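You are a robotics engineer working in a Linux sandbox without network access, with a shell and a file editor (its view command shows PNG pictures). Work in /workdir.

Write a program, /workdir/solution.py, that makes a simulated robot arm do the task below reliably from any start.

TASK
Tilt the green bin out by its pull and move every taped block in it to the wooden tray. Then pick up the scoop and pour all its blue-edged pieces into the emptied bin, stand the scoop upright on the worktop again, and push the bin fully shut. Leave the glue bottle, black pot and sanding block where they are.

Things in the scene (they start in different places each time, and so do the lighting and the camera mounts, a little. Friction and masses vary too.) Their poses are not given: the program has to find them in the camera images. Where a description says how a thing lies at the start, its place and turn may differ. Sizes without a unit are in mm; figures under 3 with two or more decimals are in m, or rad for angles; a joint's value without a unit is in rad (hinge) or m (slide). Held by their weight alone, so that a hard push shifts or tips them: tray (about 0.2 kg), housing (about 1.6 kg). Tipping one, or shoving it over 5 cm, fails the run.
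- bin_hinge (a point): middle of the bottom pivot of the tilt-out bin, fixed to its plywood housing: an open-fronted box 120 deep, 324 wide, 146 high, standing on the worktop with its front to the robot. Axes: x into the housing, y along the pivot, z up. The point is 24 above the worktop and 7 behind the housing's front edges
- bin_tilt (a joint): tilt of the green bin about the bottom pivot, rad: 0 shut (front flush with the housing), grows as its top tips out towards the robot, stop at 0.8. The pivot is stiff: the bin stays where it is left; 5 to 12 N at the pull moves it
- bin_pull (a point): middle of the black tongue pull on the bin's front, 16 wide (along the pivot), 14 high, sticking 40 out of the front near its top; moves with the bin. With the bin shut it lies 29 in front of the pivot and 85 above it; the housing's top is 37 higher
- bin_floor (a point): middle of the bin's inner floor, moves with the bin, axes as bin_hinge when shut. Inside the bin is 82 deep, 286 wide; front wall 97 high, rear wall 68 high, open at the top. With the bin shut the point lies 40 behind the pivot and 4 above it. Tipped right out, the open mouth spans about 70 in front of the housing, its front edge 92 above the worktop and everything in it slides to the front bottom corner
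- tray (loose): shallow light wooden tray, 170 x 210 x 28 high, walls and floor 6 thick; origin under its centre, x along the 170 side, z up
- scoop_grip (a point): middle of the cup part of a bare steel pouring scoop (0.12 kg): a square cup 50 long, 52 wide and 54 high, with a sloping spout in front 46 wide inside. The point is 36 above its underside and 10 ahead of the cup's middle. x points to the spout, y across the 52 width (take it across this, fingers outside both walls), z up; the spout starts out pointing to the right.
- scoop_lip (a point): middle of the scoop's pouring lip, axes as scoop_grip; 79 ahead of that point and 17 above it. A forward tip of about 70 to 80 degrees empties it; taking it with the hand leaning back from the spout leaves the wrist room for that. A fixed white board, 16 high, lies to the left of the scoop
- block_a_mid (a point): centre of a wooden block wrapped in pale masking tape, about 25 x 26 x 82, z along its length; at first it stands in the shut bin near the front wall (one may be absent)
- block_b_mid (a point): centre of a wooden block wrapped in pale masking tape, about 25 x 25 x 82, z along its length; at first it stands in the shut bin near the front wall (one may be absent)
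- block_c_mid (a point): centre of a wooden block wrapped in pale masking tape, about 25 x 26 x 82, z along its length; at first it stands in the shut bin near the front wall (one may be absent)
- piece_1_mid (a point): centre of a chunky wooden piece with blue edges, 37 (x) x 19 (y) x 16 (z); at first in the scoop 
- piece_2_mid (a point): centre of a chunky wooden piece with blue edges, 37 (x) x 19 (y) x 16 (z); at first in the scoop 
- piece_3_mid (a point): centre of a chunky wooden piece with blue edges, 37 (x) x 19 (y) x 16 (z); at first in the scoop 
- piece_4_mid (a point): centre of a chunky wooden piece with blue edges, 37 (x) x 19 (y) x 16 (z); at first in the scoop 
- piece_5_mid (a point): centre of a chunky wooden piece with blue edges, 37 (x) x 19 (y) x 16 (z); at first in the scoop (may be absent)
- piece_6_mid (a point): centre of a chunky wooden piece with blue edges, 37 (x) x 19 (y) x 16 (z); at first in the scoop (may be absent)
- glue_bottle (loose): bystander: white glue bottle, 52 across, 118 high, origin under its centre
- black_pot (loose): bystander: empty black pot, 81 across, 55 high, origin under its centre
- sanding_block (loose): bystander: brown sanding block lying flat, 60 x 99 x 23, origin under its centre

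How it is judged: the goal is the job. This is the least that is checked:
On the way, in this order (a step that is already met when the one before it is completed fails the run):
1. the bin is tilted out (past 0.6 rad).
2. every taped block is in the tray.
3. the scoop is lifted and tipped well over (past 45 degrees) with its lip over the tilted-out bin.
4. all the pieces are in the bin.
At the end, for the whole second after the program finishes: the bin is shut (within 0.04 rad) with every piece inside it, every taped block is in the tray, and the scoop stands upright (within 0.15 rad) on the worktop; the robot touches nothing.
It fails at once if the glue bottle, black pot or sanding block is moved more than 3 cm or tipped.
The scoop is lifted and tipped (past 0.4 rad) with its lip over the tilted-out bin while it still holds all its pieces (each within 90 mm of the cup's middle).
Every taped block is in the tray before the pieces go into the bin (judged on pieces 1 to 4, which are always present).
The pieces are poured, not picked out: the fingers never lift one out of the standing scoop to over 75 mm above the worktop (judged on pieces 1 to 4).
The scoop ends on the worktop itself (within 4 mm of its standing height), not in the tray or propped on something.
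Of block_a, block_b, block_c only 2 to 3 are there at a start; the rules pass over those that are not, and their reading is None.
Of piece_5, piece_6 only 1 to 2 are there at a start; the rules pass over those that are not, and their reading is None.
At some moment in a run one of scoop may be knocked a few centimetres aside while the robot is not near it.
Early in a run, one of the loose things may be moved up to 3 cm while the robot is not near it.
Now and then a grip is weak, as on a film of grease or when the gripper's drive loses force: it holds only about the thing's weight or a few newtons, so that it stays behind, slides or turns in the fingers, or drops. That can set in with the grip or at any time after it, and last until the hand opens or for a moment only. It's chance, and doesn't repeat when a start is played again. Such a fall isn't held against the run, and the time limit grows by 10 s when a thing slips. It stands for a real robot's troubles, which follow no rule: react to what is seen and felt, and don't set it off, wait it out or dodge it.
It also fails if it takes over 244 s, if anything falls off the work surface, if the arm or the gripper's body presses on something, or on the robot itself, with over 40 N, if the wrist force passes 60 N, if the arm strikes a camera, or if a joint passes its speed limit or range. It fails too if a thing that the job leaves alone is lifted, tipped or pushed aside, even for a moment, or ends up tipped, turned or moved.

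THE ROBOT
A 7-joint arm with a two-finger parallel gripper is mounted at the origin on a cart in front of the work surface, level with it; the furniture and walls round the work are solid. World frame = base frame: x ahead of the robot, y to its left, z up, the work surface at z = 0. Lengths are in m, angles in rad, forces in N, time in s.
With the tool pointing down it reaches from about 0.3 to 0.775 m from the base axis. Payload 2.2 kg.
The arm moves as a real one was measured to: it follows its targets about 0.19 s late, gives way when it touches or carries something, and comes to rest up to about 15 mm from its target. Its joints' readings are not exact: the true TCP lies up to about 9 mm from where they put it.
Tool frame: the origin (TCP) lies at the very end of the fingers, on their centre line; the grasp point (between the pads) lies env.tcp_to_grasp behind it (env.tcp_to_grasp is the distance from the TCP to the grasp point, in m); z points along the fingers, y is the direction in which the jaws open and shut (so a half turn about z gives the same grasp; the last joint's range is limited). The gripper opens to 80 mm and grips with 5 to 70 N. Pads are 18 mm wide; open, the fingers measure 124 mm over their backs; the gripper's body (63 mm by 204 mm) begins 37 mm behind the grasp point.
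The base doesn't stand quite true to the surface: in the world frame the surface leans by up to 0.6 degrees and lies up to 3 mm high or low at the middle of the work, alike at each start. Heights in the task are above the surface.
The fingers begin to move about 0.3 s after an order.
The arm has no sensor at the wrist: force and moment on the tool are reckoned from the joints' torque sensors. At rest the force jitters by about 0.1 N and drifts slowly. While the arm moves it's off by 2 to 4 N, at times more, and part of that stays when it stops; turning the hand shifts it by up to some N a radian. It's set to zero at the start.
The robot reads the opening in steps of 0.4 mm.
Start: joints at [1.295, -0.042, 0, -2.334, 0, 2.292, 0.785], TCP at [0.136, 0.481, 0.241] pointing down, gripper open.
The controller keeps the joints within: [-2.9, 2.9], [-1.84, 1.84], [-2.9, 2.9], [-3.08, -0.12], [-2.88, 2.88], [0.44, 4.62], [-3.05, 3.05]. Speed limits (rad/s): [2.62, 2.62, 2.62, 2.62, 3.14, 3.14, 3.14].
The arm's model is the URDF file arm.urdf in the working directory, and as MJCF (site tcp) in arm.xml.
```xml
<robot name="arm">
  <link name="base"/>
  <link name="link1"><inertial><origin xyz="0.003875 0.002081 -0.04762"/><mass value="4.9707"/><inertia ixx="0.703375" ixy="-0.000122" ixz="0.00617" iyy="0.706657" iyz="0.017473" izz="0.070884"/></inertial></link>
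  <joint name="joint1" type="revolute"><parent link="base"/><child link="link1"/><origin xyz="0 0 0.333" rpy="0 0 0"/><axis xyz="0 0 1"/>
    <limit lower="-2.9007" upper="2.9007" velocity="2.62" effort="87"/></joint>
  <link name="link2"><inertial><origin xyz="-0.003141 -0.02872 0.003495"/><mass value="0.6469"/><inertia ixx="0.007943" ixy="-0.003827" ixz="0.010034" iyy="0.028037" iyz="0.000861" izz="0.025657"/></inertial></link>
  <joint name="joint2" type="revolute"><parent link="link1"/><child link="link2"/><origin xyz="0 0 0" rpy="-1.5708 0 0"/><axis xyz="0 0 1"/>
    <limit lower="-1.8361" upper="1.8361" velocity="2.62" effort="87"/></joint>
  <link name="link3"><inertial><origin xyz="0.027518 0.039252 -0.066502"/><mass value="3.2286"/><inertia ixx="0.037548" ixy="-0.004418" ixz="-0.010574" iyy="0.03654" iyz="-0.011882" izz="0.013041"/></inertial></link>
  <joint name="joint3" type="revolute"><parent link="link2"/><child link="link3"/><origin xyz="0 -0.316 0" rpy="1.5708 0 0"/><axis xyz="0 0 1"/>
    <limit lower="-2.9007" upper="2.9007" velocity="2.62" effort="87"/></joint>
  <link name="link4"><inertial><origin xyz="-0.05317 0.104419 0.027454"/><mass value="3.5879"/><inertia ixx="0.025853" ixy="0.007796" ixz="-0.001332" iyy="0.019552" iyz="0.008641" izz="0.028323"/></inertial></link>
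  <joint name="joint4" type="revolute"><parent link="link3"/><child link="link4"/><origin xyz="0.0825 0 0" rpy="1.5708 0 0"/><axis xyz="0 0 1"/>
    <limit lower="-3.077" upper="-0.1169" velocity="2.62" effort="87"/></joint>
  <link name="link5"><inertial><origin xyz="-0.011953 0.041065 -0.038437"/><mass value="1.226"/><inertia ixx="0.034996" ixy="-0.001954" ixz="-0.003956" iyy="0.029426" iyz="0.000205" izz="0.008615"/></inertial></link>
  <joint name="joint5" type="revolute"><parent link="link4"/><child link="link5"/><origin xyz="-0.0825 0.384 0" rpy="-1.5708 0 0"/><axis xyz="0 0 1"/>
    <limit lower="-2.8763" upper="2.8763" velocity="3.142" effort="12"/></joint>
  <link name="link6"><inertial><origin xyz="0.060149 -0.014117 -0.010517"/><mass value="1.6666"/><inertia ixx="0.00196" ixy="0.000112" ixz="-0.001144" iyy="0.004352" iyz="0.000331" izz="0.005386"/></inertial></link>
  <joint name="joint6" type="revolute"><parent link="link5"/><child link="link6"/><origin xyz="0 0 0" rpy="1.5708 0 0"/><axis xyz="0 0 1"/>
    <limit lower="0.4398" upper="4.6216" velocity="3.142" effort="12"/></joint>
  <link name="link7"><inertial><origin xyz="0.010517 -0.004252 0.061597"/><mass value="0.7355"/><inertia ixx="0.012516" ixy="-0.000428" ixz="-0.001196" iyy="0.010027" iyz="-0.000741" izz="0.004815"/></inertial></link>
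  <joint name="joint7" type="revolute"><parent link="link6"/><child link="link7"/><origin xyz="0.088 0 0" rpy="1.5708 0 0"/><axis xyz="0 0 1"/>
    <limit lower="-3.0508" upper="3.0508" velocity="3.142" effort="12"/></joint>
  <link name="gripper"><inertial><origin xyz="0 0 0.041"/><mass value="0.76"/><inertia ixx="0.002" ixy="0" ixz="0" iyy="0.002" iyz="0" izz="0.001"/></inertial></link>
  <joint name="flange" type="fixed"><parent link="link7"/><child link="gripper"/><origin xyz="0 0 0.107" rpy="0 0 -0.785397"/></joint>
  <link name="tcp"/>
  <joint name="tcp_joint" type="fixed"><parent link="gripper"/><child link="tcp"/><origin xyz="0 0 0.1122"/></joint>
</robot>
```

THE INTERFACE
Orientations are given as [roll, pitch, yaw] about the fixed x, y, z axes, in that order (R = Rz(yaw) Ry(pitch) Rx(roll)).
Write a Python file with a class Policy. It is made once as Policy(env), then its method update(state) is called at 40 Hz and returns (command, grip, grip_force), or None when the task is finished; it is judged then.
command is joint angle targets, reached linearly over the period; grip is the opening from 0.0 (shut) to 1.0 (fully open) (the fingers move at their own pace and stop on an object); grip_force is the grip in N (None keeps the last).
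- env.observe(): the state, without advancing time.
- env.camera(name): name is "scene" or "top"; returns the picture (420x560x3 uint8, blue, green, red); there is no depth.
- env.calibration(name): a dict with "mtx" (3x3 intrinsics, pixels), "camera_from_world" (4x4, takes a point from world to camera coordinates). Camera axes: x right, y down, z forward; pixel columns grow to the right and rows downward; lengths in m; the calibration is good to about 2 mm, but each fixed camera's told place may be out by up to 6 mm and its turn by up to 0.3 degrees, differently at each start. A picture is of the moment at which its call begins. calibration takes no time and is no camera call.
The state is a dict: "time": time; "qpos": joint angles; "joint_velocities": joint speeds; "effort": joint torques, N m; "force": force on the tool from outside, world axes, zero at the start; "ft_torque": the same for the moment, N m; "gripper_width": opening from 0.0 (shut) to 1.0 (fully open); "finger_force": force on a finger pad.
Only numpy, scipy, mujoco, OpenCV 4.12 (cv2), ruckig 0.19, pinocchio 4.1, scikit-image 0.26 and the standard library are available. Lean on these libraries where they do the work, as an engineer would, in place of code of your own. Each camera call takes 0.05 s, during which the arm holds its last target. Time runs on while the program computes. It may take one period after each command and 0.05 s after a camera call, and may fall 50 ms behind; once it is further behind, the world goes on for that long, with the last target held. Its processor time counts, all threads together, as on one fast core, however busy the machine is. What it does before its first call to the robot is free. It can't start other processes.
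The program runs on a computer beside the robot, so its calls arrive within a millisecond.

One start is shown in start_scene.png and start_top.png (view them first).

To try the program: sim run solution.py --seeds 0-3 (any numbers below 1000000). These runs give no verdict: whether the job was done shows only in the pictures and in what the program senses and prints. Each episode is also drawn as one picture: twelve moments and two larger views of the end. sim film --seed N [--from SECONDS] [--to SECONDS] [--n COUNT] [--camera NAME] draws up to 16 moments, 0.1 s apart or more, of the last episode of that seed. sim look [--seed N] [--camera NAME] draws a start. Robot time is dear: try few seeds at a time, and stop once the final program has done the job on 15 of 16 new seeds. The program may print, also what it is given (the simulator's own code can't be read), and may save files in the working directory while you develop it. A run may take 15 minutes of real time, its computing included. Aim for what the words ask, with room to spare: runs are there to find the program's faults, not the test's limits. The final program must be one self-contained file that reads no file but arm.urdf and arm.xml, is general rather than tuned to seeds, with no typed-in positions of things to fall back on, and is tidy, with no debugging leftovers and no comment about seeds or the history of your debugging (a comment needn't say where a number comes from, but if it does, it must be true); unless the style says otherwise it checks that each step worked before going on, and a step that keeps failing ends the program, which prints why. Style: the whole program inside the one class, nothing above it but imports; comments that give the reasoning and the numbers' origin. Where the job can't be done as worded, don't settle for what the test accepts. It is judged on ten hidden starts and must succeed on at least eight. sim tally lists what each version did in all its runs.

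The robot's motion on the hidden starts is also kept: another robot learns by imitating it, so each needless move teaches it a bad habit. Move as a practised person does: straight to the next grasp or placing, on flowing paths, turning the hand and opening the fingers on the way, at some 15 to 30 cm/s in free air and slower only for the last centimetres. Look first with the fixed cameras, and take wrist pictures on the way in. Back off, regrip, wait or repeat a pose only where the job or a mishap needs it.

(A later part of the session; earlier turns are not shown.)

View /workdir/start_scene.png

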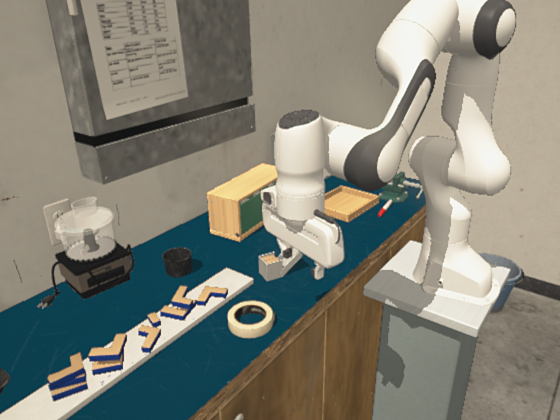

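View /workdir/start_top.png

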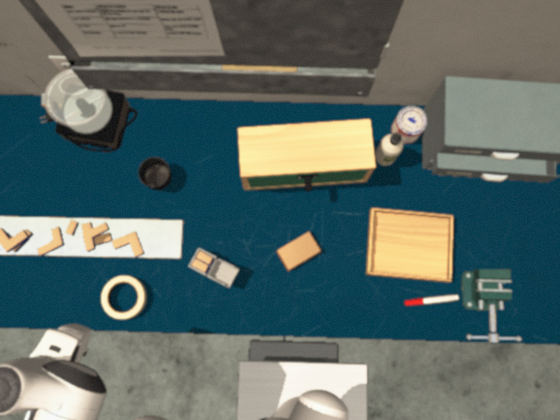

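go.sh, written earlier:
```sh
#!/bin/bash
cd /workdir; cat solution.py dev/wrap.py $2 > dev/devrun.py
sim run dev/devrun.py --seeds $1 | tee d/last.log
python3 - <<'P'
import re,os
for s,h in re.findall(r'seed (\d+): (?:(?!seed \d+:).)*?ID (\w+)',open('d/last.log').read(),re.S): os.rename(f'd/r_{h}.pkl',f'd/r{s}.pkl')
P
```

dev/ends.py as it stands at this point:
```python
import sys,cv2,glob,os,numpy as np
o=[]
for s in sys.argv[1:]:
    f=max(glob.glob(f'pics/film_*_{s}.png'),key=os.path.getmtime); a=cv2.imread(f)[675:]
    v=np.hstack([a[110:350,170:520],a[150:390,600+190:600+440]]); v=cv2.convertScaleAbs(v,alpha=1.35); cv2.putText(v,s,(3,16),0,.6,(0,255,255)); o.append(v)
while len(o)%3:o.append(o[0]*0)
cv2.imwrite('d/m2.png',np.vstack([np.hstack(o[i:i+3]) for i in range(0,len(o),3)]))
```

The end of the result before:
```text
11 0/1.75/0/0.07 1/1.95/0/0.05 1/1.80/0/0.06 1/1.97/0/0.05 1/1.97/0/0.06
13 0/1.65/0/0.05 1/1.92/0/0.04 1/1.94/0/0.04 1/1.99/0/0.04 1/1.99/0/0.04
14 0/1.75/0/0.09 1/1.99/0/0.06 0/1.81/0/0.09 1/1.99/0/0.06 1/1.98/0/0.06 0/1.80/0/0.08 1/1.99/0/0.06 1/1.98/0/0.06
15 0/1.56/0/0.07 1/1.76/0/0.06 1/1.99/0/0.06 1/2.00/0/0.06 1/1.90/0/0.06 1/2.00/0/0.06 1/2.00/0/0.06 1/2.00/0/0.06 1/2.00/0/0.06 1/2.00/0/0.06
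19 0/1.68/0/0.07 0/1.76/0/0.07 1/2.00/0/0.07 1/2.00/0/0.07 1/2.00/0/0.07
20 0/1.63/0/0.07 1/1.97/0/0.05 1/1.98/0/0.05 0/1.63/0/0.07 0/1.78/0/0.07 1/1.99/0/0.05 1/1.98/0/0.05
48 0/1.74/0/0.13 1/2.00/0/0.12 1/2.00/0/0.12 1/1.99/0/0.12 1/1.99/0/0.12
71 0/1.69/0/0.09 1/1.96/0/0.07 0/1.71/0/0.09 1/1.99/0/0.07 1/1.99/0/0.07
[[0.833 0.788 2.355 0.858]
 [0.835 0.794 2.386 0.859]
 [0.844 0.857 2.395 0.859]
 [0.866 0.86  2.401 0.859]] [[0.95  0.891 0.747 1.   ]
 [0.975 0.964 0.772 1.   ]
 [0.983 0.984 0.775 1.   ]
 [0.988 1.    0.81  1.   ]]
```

```bash
cd /workdir && cat > dev/se.py <<'E'
import sys,cv2,glob,os,numpy as np
o=[]
for s in sys.argv[1:]:
    f=max(glob.glob(f'pics/film_*_{s}.png'),key=os.path.getmtime); a=cv2.imread(f)[675:]
    v=np.hstack([a[100:360,130:540],a[150:410,600+170:600+440]]); v=cv2.resize(cv2.convertScaleAbs(v,alpha=1.3),None,fx=1.35,fy=1.35,interpolation=cv2.INTER_CUBIC); cv2.putText(v,s,(3,16),0,.6,(0,255,255)); o.append(v)
while len(o)%2:o.append(o[0]*0)
cv2.imwrite('d/m2.png',np.vstack([np.hstack(o[i:i+2]) for i in range(0,len(o),2)]))
E
md5sum solution.py; sim run solution.py --seeds 100-105 | tee d/v1.log; python3 dev/se.py 100 101 102 103 104 105
```

View /workdir/d/m2.png

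```text
2466162c5aacb94eea7537365c85a42c  solution.py
seed 100: ran (44.66 s, 0.08 s of it while the program computed)
  peaks (forces smoothed over 0.04 s; joint_speed as a share of its limit): {'wrist_N': 8.64, 'joint_speed': 0.57}
  printed:
    Done: blocks in the tray, pieces in the shut bin, scoop upright.
seed 101: ran (47.38 s, 0.11 s of it while the program computed)
  peaks (forces smoothed over 0.04 s; joint_speed as a share of its limit): {'wrist_N': 9.11, 'joint_speed': 0.48}
  printed:
    Done: blocks in the tray, pieces in the shut bin, scoop upright.
seed 102: ran (59.37 s, 0.09 s of it while the program computed)
  peaks (forces smoothed over 0.04 s; joint_speed as a share of its limit): {'wrist_N': 8.86, 'joint_speed': 0.51}
  printed:
    Done: blocks in the tray, pieces in the shut bin, scoop upright.
seed 103: ran (65.02 s, 0.09 s of it while the program computed)
  peaks (forces smoothed over 0.04 s; joint_speed as a share of its limit): {'wrist_N': 9.57, 'joint_speed': 0.64}
  printed:
    Done: blocks in the tray, pieces in the shut bin, scoop upright.
seed 104: ran (43.21 s, 0.06 s of it while the program computed)
  peaks (forces smoothed over 0.04 s; joint_speed as a share of its limit): {'wrist_N': 8.49, 'joint_speed': 0.48}
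  printed:
    Done: blocks in the tray, pieces in the shut bin, scoop upright.
seed 105: ran (48.25 s)
  peaks (forces smoothed over 0.04 s; joint_speed as a share of its limit): {'wrist_N': 8.84, 'joint_speed': 0.47}
  printed:
    16.9 s, move block: the block slipped out of the fingers.
    Done: blocks in the tray, pieces in the shut bin, scoop upright.
seed 100 drawn, picture: /workdir/pics/film_59_100.png
seed 101 drawn, picture: /workdir/pics/film_59_101.png
seed 102 drawn, picture: /workdir/pics/film_59_102.png
seed 103 drawn, picture: /workdir/pics/film_59_103.png
seed 104 drawn, picture: /workdir/pics/film_59_104.png
seed 105 drawn, picture: /workdir/pics/film_59_105.png
6 run
```

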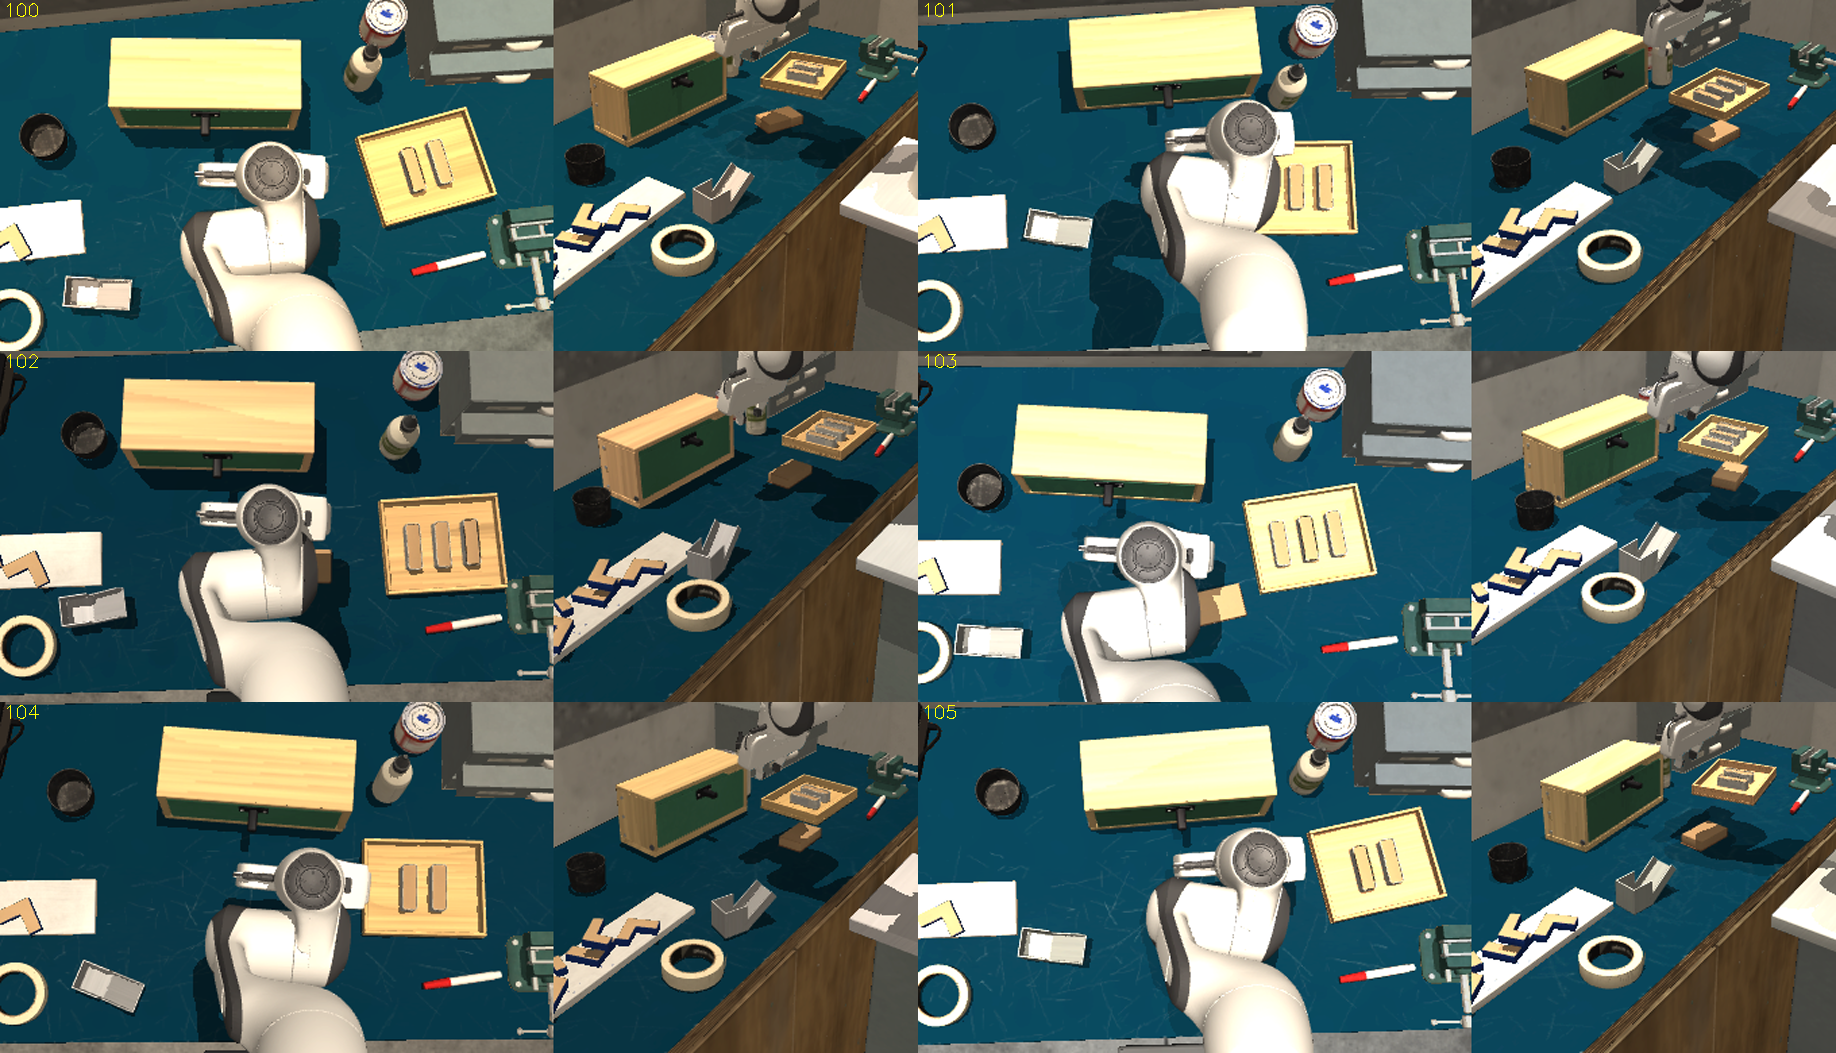

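View /workdir/pics/film_59_103.png

```bash
cd /workdir && sim film --seed 103 --from 36 --to 64 --n 16 --camera top
```

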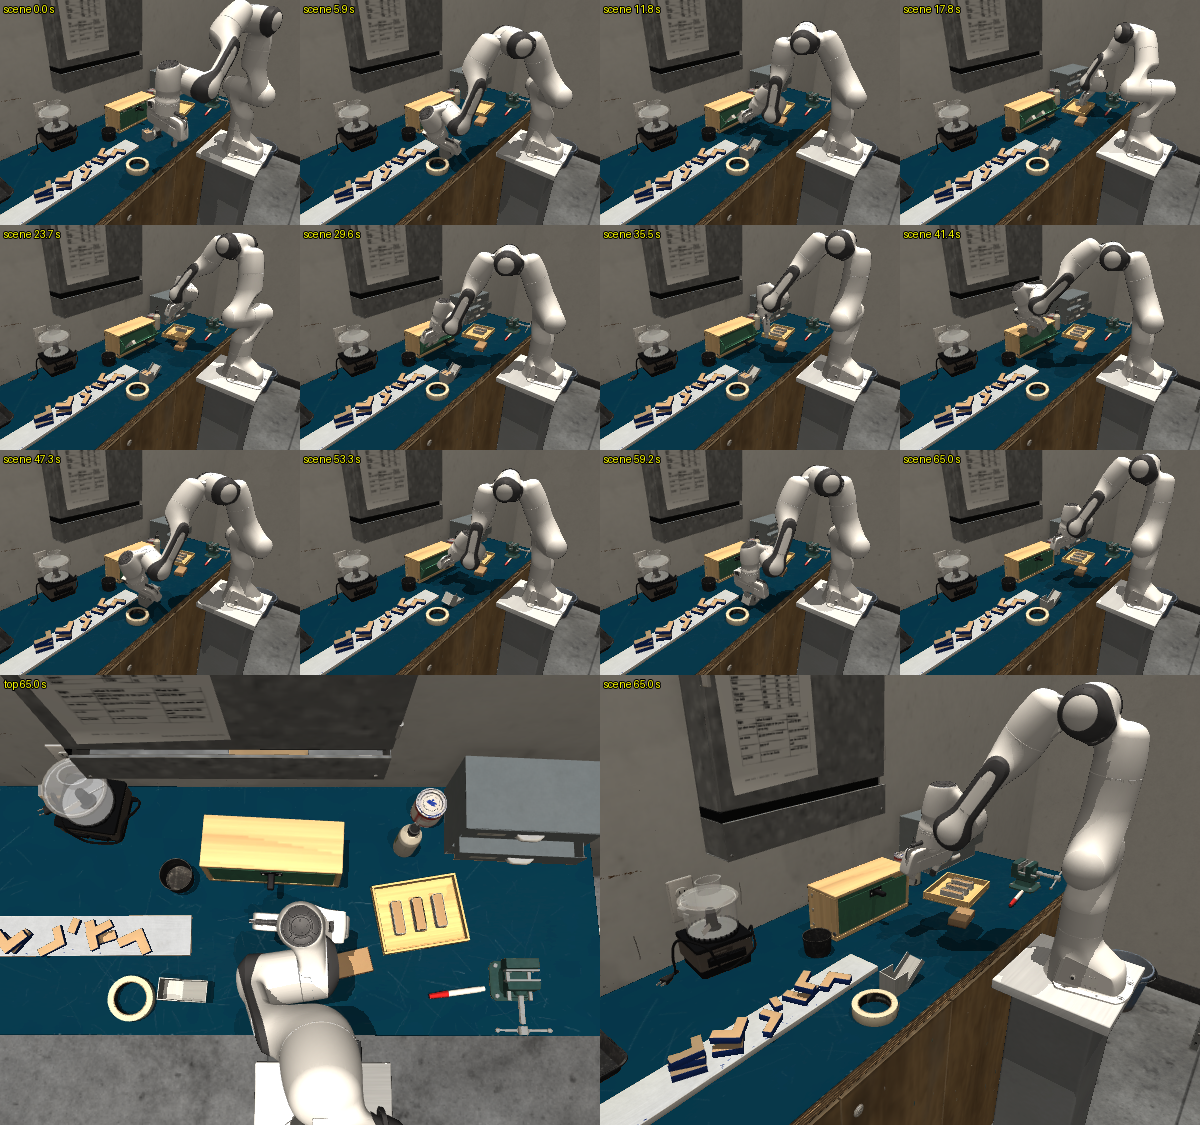

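```text
picture: /workdir/pics/part_5_103.png
```

```bash
cd /workdir && sim film --seed 103 --from 47.6 --to 53.6 --n 16 --camera scene; python3 - <<'E'
import cv2,glob,os,numpy as np
f=max(glob.glob('/workdir/pics/part_*_103.png'),key=os.path.getmtime); a=cv2.imread(f); h,w=a.shape[0]//4,a.shape[1]//4; print(a.shape)
o=[cv2.resize(a[r*h:(r+1)*h,c*w:(c+1)*w][int(.35*h):int(.85*h),int(.33*w):int(.7*w)],None,fx=4,fy=4,interpolation=cv2.INTER_CUBIC) for r in range(4) for c in range(4)]
cv2.imwrite('/workdir/d/m.png',np.vstack([np.hstack(o[i:i+4]) for i in range(0,16,4)]))
E
```

View /workdir/d/m.png

```text
picture: /workdir/pics/part_6_103.png
(900, 1200, 3)
```

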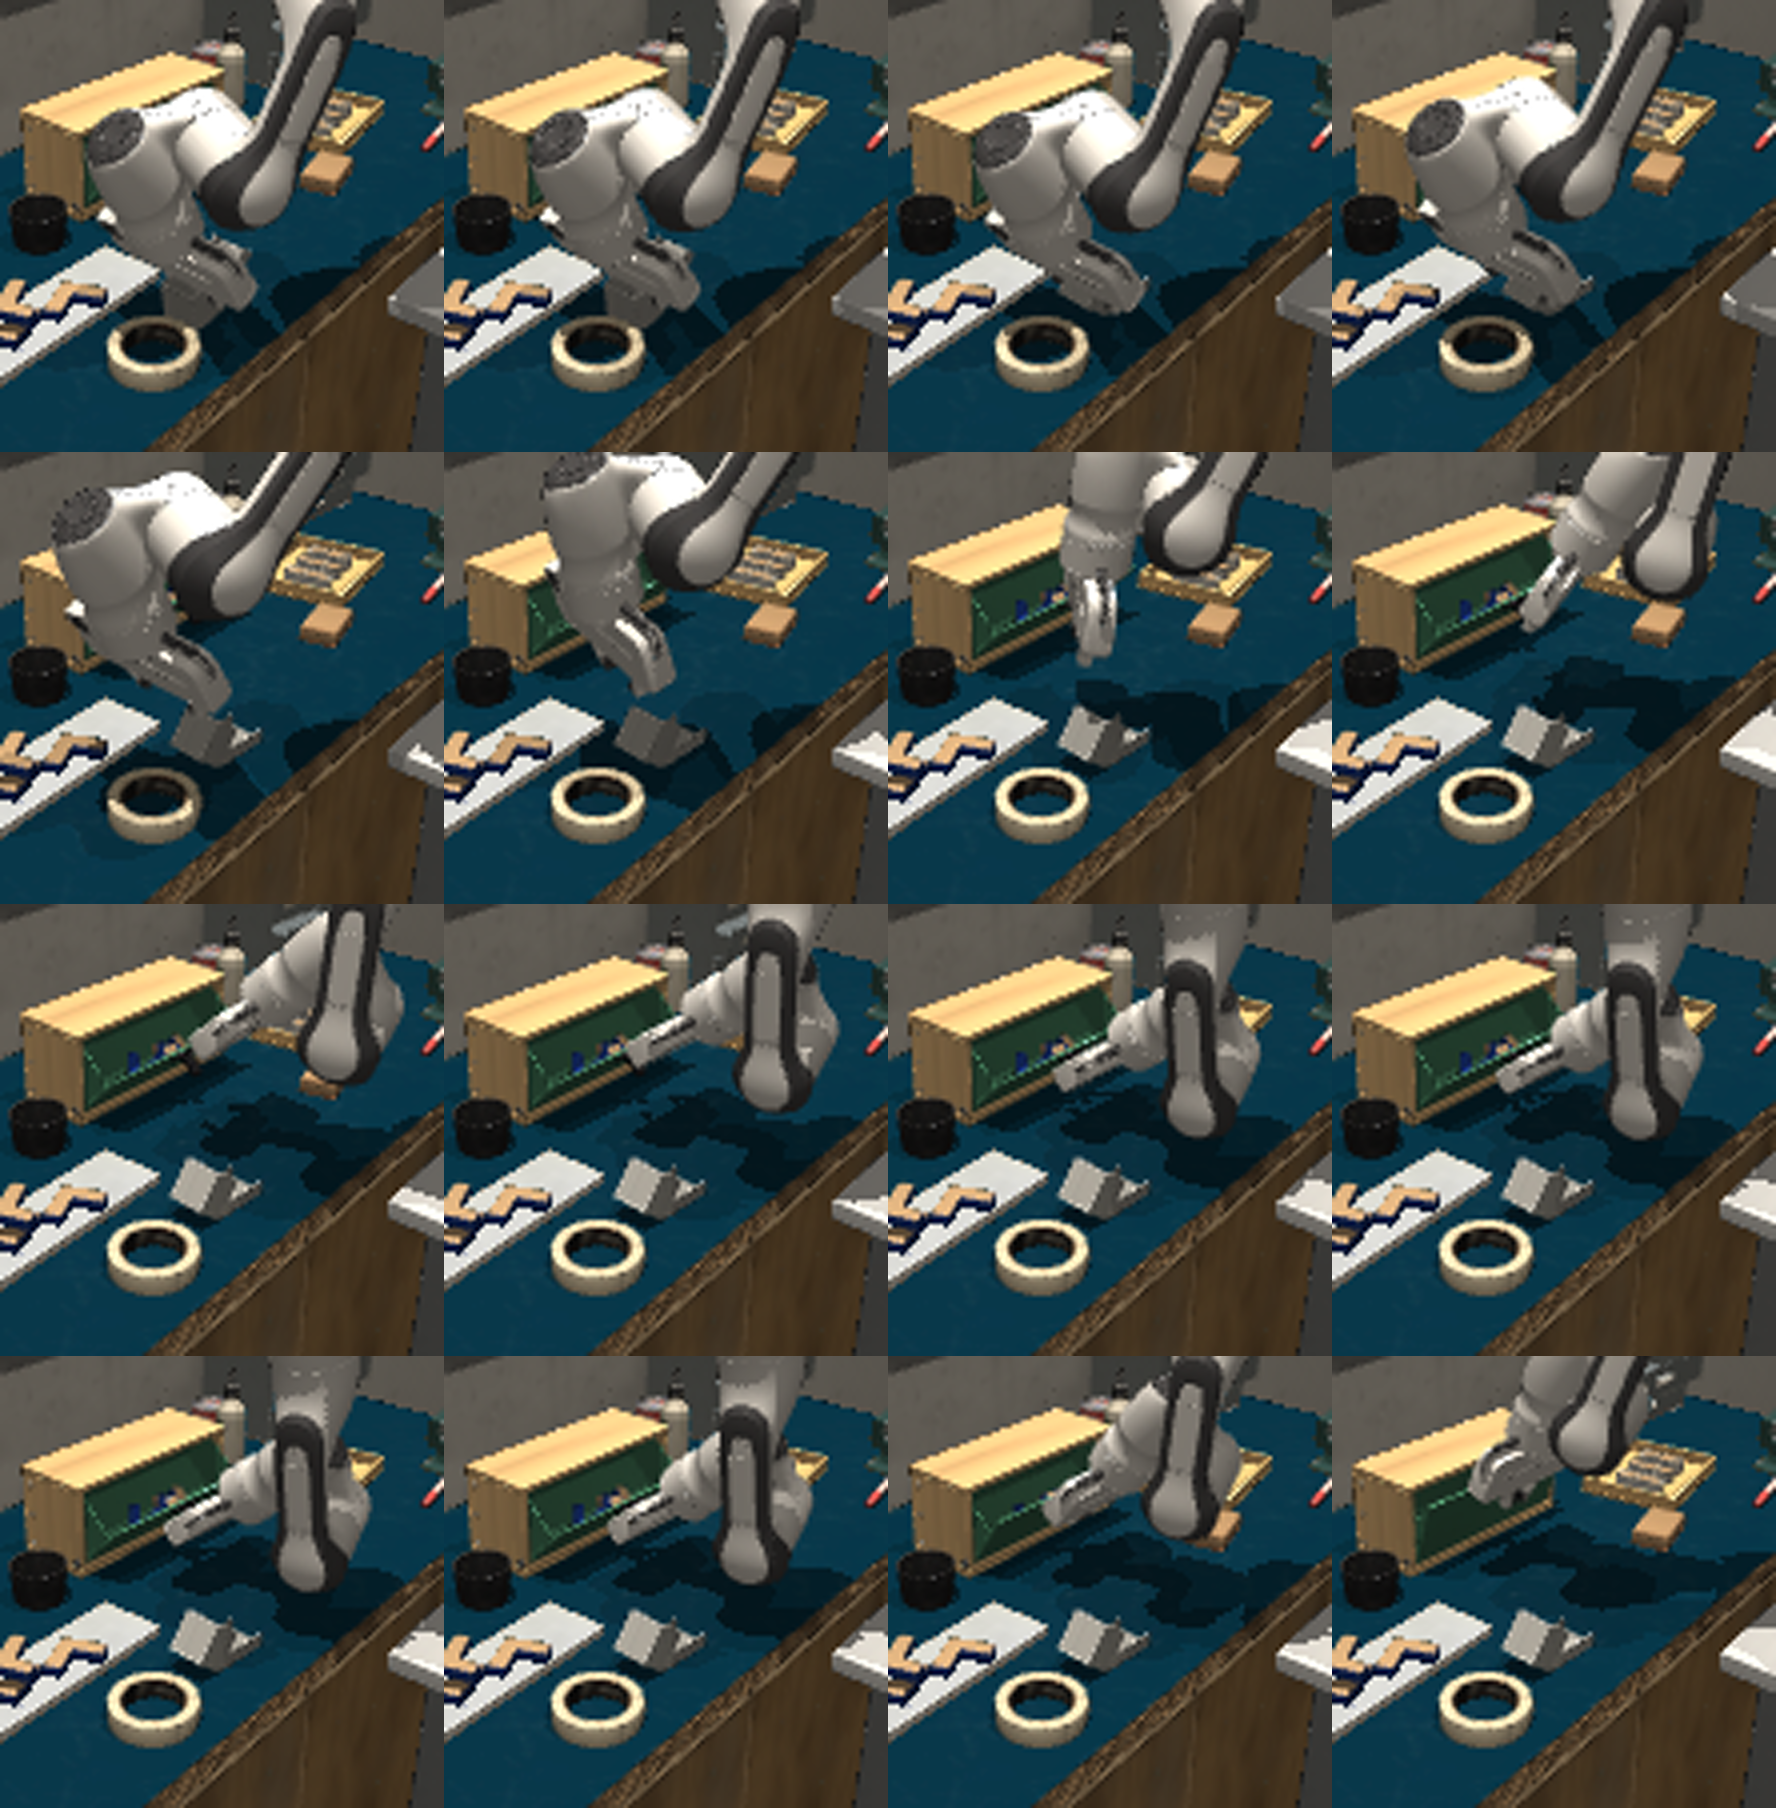

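```bash
cd /workdir && dev/go.sh 103 | grep -v drawn; python3 dev/an.py 103 | cut -c1-170 | sed -n '/_pour/,$p'; python3 dev/an.py 103 46.6 49.2 3 | cut -c1-135
```

```text
seed 103: ran (65.12 s, 0.07 s of it while the program computed)
  peaks (forces smoothed over 0.04 s; joint_speed as a share of its limit): {'wrist_N': 9.52, 'joint_speed': 0.64}
  printed:
    Done: blocks in the tray, pieces in the shut bin, scoop upright.
    ID 71223b
1 run
33.70 STEP _pour
38.55   grip scoop 51.400 40 [-0.5 -0.3  1.2]
43.58 STEP _stand_scoop
48.02   survey H [ 0.584  0.13  -0.048] tilt 0.776 T [ 0.504 -0.226  0.164] S [ 0.316  0.362 -1.619] 0.000 False loaded False B []
48.30   stray None
48.73 STEP _shut_bin
52.25   grip pull 15.300 70 [-0.3  0.9  0.2]
54.50   survey H [ 0.587  0.131 -0.057] tilt 0.058 T [ 0.504 -0.226  0.164] S [ 0.317  0.359 -1.641] 0.660 True loaded False B []
55.33 STEP _shift_scoop
58.50   grip scoop 51.400 40 [0.1 1.4 0.9]
59.25 STEP _stand_scoop
60.52   survey H [ 0.587  0.131 -0.055] tilt 0.001 T [ 0.504 -0.226  0.164] S [ 0.317  0.359 -1.641] 0.000 False loaded False B []
61.23 STEP _inspect
63.55   survey H [ 0.587  0.131 -0.055] tilt 0.005 T [ 0.504 -0.226  0.164] S [ 0.316  0.36  -1.639] 0.000 True loaded False B []
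63.55 STEP None
gaps [(np.float64(11.8), np.float64(0.12)), (np.float64(17.9), np.float64(0.12)), (np.float64(25.3), np.float64(0.12)), (np.float64(33.1), np.float64(0.12)), (np.float64(
46.60 [351.1 379.3 155.2] [0.4 0.1 0.3] F [ 2.1  0.9 -1.9] M [ 9.4 -4.3  1.1] push [0. 0. 0.] w 51.4 ff 40.0 0 ['_move', '_stand_scoop'
46.67 [342.2 387.4 152.7] [ 0.6 -0.   0.3] F [ 0.5  1.1 -1.4] M [ 9.4 -1.3  0.7] push [0. 0. 0.] w 51.4 ff 40.0 0 ['_move', '_stand_sco
46.75 [335.  392.2 148.1] [ 0.8 -0.2  0.3] F [ 0.5 -0.5 -1.2] M [ 6.1 -1.2 -1.9] push [0. 0. 0.] w 51.4 ff 40.0 0 ['_move', '_stand_sco
46.83 [329.4 393.4 140.4] [ 0.7 -0.6 -0. ] F [ 1.5  0.7 -0.7] M [ 8.1 -3.9 -0.1] push [0. 0. 0.] w 51.4 ff 40.0 0 ['_move', '_stand_sco
46.90 [325.1 391.2 130. ] [ 0.3 -1.1 -0.6] F [ 0.1  1.1 -1.2] M [ 9.4 -0.8  0.2] push [0. 0. 0.] w 51.4 ff 40.0 0 ['_move', '_stand_sco
46.98 [322.6 386.  117.5] [ 0.3 -1.8 -1. ] F [-1.2  1.6 -0.7] M [10.2  0.6  0.8] push [0. 0. 0.] w 51.4 ff 40.0 0 ['_move', '_stand_sco
47.05 [321.7 378.9 104. ] [ 0.6 -2.3 -1.3] F [ 0.8  1.5 -0.5] M [10.6 -3.9  2.3] push [0. 0. 0.] w 51.4 ff 40.0 0 ['_move', '_stand_sco
47.12 [321.4 371.4  90.6] [ 0.9 -2.5 -1.4] F [-1.   1.1 -1.8] M [10.6  1.2  1.3] push [0. 0. 0.] w 51.4 ff 40.0 1 ['_move', '_stand_sco
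47.20 [321.2 364.5  78.2] [ 1.  -2.2 -1.2] F [ 1.4 -0.  -2.9] M [ 9.4 -2.   1.2] push [0. 0. 0.] w 51.4 ff 40.0 1 ['_move', '_stand_sco
47.27 [320.9 358.7  67.4] [ 1.  -1.9 -1.1] F [-0.6  2.2 -3.3] M [13.9  2.5  3.4] push [0. 0. 0.] w 51.4 ff 40.0 1 ['_move', '_stand_sco
47.35 [320.6 354.1  58.7] [ 1.  -1.8 -0.9] F [-0.3  1.2 -2.1] M [11.6  0.1  2.3] push [0. 0. 0.] w 51.4 ff 40.0 1 ['_move', '_stand_sco
47.42 [320.5 351.1  52.3] [ 1.  -1.8 -0.6] F [-0.6 -0.3 -1.7] M [8.5 0.2 0.3] push [0. 0. 0.] w 51.4 ff 40.0 1 ['_move', '_stand_scoop'
47.50 [320.6 349.7  48. ] [ 1.1 -1.7 -0.2] F [ 0.6 -0.4 -1.1] M [ 7.6 -3.1  0.3] push [0. 0. 0.] w 51.4 ff 40.0 1 ['_move', '_stand_sco
47.58 [320.7 349.4  45.5] [ 1.3 -1.8  0.5] F [-2.5 -3.1  8.7] M [-5.1  3.1 -1.8] push [0. 0. 0.] w 51.4 ff 40.0 1 ['_move', '_stand_sco
47.65 [321.2 349.9  45.7] [ 1.8 -1.3  3.5] F [-1.3  0.2  2.3] M [6.  0.9 0.2] push [0. 0. 0.] w 51.4 ff 40.0 1 ['_move', '_stand_scoop'
47.73 [321.6 350.3  45.5] [ 2.1 -0.9  5.9] F [-2.  -1.4  5.7] M [ 0.7  2.4 -1.2] push [0. 0. 0.] w 51.4 ff 40.0 1 ['_rest', '_let_go']
47.80 [321.6 350.4  45.5] [ 2.2 -0.8  7.9] F [-1.4 -1.2  4.7] M [ 1.9  0.9 -0.8] push [0. 0. 0.] w 51.4 ff 40.0 1 ['_rest', '_let_go']
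47.88 [321.6 350.4  45.5] [ 2.2 -0.8  9.1] F [-1.3 -1.1  4.9] M [ 1.8  0.4 -0.7] push [0. 0. 0.] w 51.4 ff 40.0 1 ['_rest', '_let_go']
47.95 [321.6 350.4  45.5] [ 2.2 -0.8  9.5] F [-1.1 -1.2  4.9] M [ 1.9  0.3 -0.7] push [0. 0. 0.] w 51.4 ff 40.0 1 ['_rest', '_let_go']
48.02 [321.6 350.4  45.5] [ 2.2 -0.8  9.5] F [-1.1 -1.1  4.9] M [ 1.7  0.3 -1. ] push [0. 0. 0.] w 51.4 ff 40.0 1 ['_wait_for_fingers',
48.15 [321.4 350.   44.8] [ 2.  -1.2  8.8] F [-1.1 -0.9  0.8] M [ 4.7  0.5 -1.5] push [0. 0. 0.] w 59.8 ff 0.0 1 ['_wait_for_fingers', 
48.23 [321.2 349.6  44.1] [ 1.7 -1.5  8.1] F [-1.3  0.6 -0.6] M [8.1 2.9 0.5] push [0. 0. 0.] w 67.1 ff 0.0 1 ['_wait_for_fingers', '_l
48.30 [321.  349.4  43.6] [ 1.6 -1.8  7.6] F [-0.1  0.  -0.7] M [ 7.1  0.7 -0. ] push [0. 0. 0.] w 74.4 ff 0.0 0 ['_move', '_back_off']
48.38 [320.9 349.2  43.3] [ 1.5 -1.9  7.3] F [-0.8 -0.4 -0.2] M [ 5.8  1.3 -1. ] push [0. 0. 0.] w 78.8 ff 0.0 0 ['_move', '_back_off']
48.45 [320.8 349.1  43.1] [ 1.4 -2.2  6.7] F [-0.4 -0.9 -1.9] M [ 6.   2.7 -1. ] push [0. 0. 0.] w 79.9 ff 0.0 0 ['_move', '_back_off']
48.52 [321.  350.7  43.7] [ 1.5 -2.   4.6] F [-0.4 -0.1 -1.8] M [8.1 2.1 0.7] push [0. 0. 0.] w 79.9 ff 0.0 0 ['_move', '_back_off']
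48.60 [321.3 354.7  46.7] [ 1.6 -1.   1.7] F [-0.6 -1.7 -2.8] M [ 5.   3.  -1.8] push [0. 0. 0.] w 79.9 ff 0.0 0 ['_move', '_back_off']
48.67 [321.2 360.3  53.9] [ 1.3 -0.2 -0.6] F [-2.3 -2.  -3.8] M [ 4.3  7.7 -3.4] push [0. 0. 0.] w 79.9 ff 0.0 0 ['_move', '_back_off']
48.75 [321.2 367.4  65.6] [ 1.   0.5 -1.4] F [-1.   0.9 -3.7] M [10.1  5.9  1.2] push [0. 0. 0.] w 79.9 ff 0.0 0 ['_travel', '_take_pul
48.83 [321.6 375.5  80.7] [ 1.1  1.3 -0.7] F [ 0.1 -0.3 -3.6] M [ 7.3  4.2 -0.4] push [0. 0. 0.] w 79.9 ff 0.0 0 ['_travel', '_take_pul
48.90 [322.4 383.5  97.2] [1.4 1.8 0.7] F [-0.8 -0.1 -2.2] M [ 6.7  5.3 -1.2] push [0. 0. 0.] w 79.9 ff 0.0 0 ['_travel', '_take_pull']
48.98 [323.2 390.1 112.6] [1.6 2.  2. ] F [-1.3 -0.7 -1.5] M [ 4.8  5.7 -2.6] push [0. 0. 0.] w 79.9 ff 0.0 0 ['_travel', '_take_pull']
49.05 [323.9 394.4 125. ] [1.4 1.7 2.5] F [ 0.6  1.  -0.4] M [ 7.3  0.8 -0.1] push [0. 0. 0.] w 79.1 ff 0.0 0 ['_travel', '_take_pull']
49.12 [325.  395.9 133.5] [1.  1.2 2.3] F [-1.2  0.5 -3.3] M [ 7.   8.6 -1.7] push [0. 0. 0.] w 74.0 ff 0.0 0 ['_travel', '_take_pull']
49.20 [326.4 394.2 137.6] [0.5 0.5 1.3] F [-1.4  2.1 -0.3] M [8.9 3.8 0.8] push [0. 0. 0.] w 66.7 ff 0.0 0 ['_travel', '_take_pull']
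```

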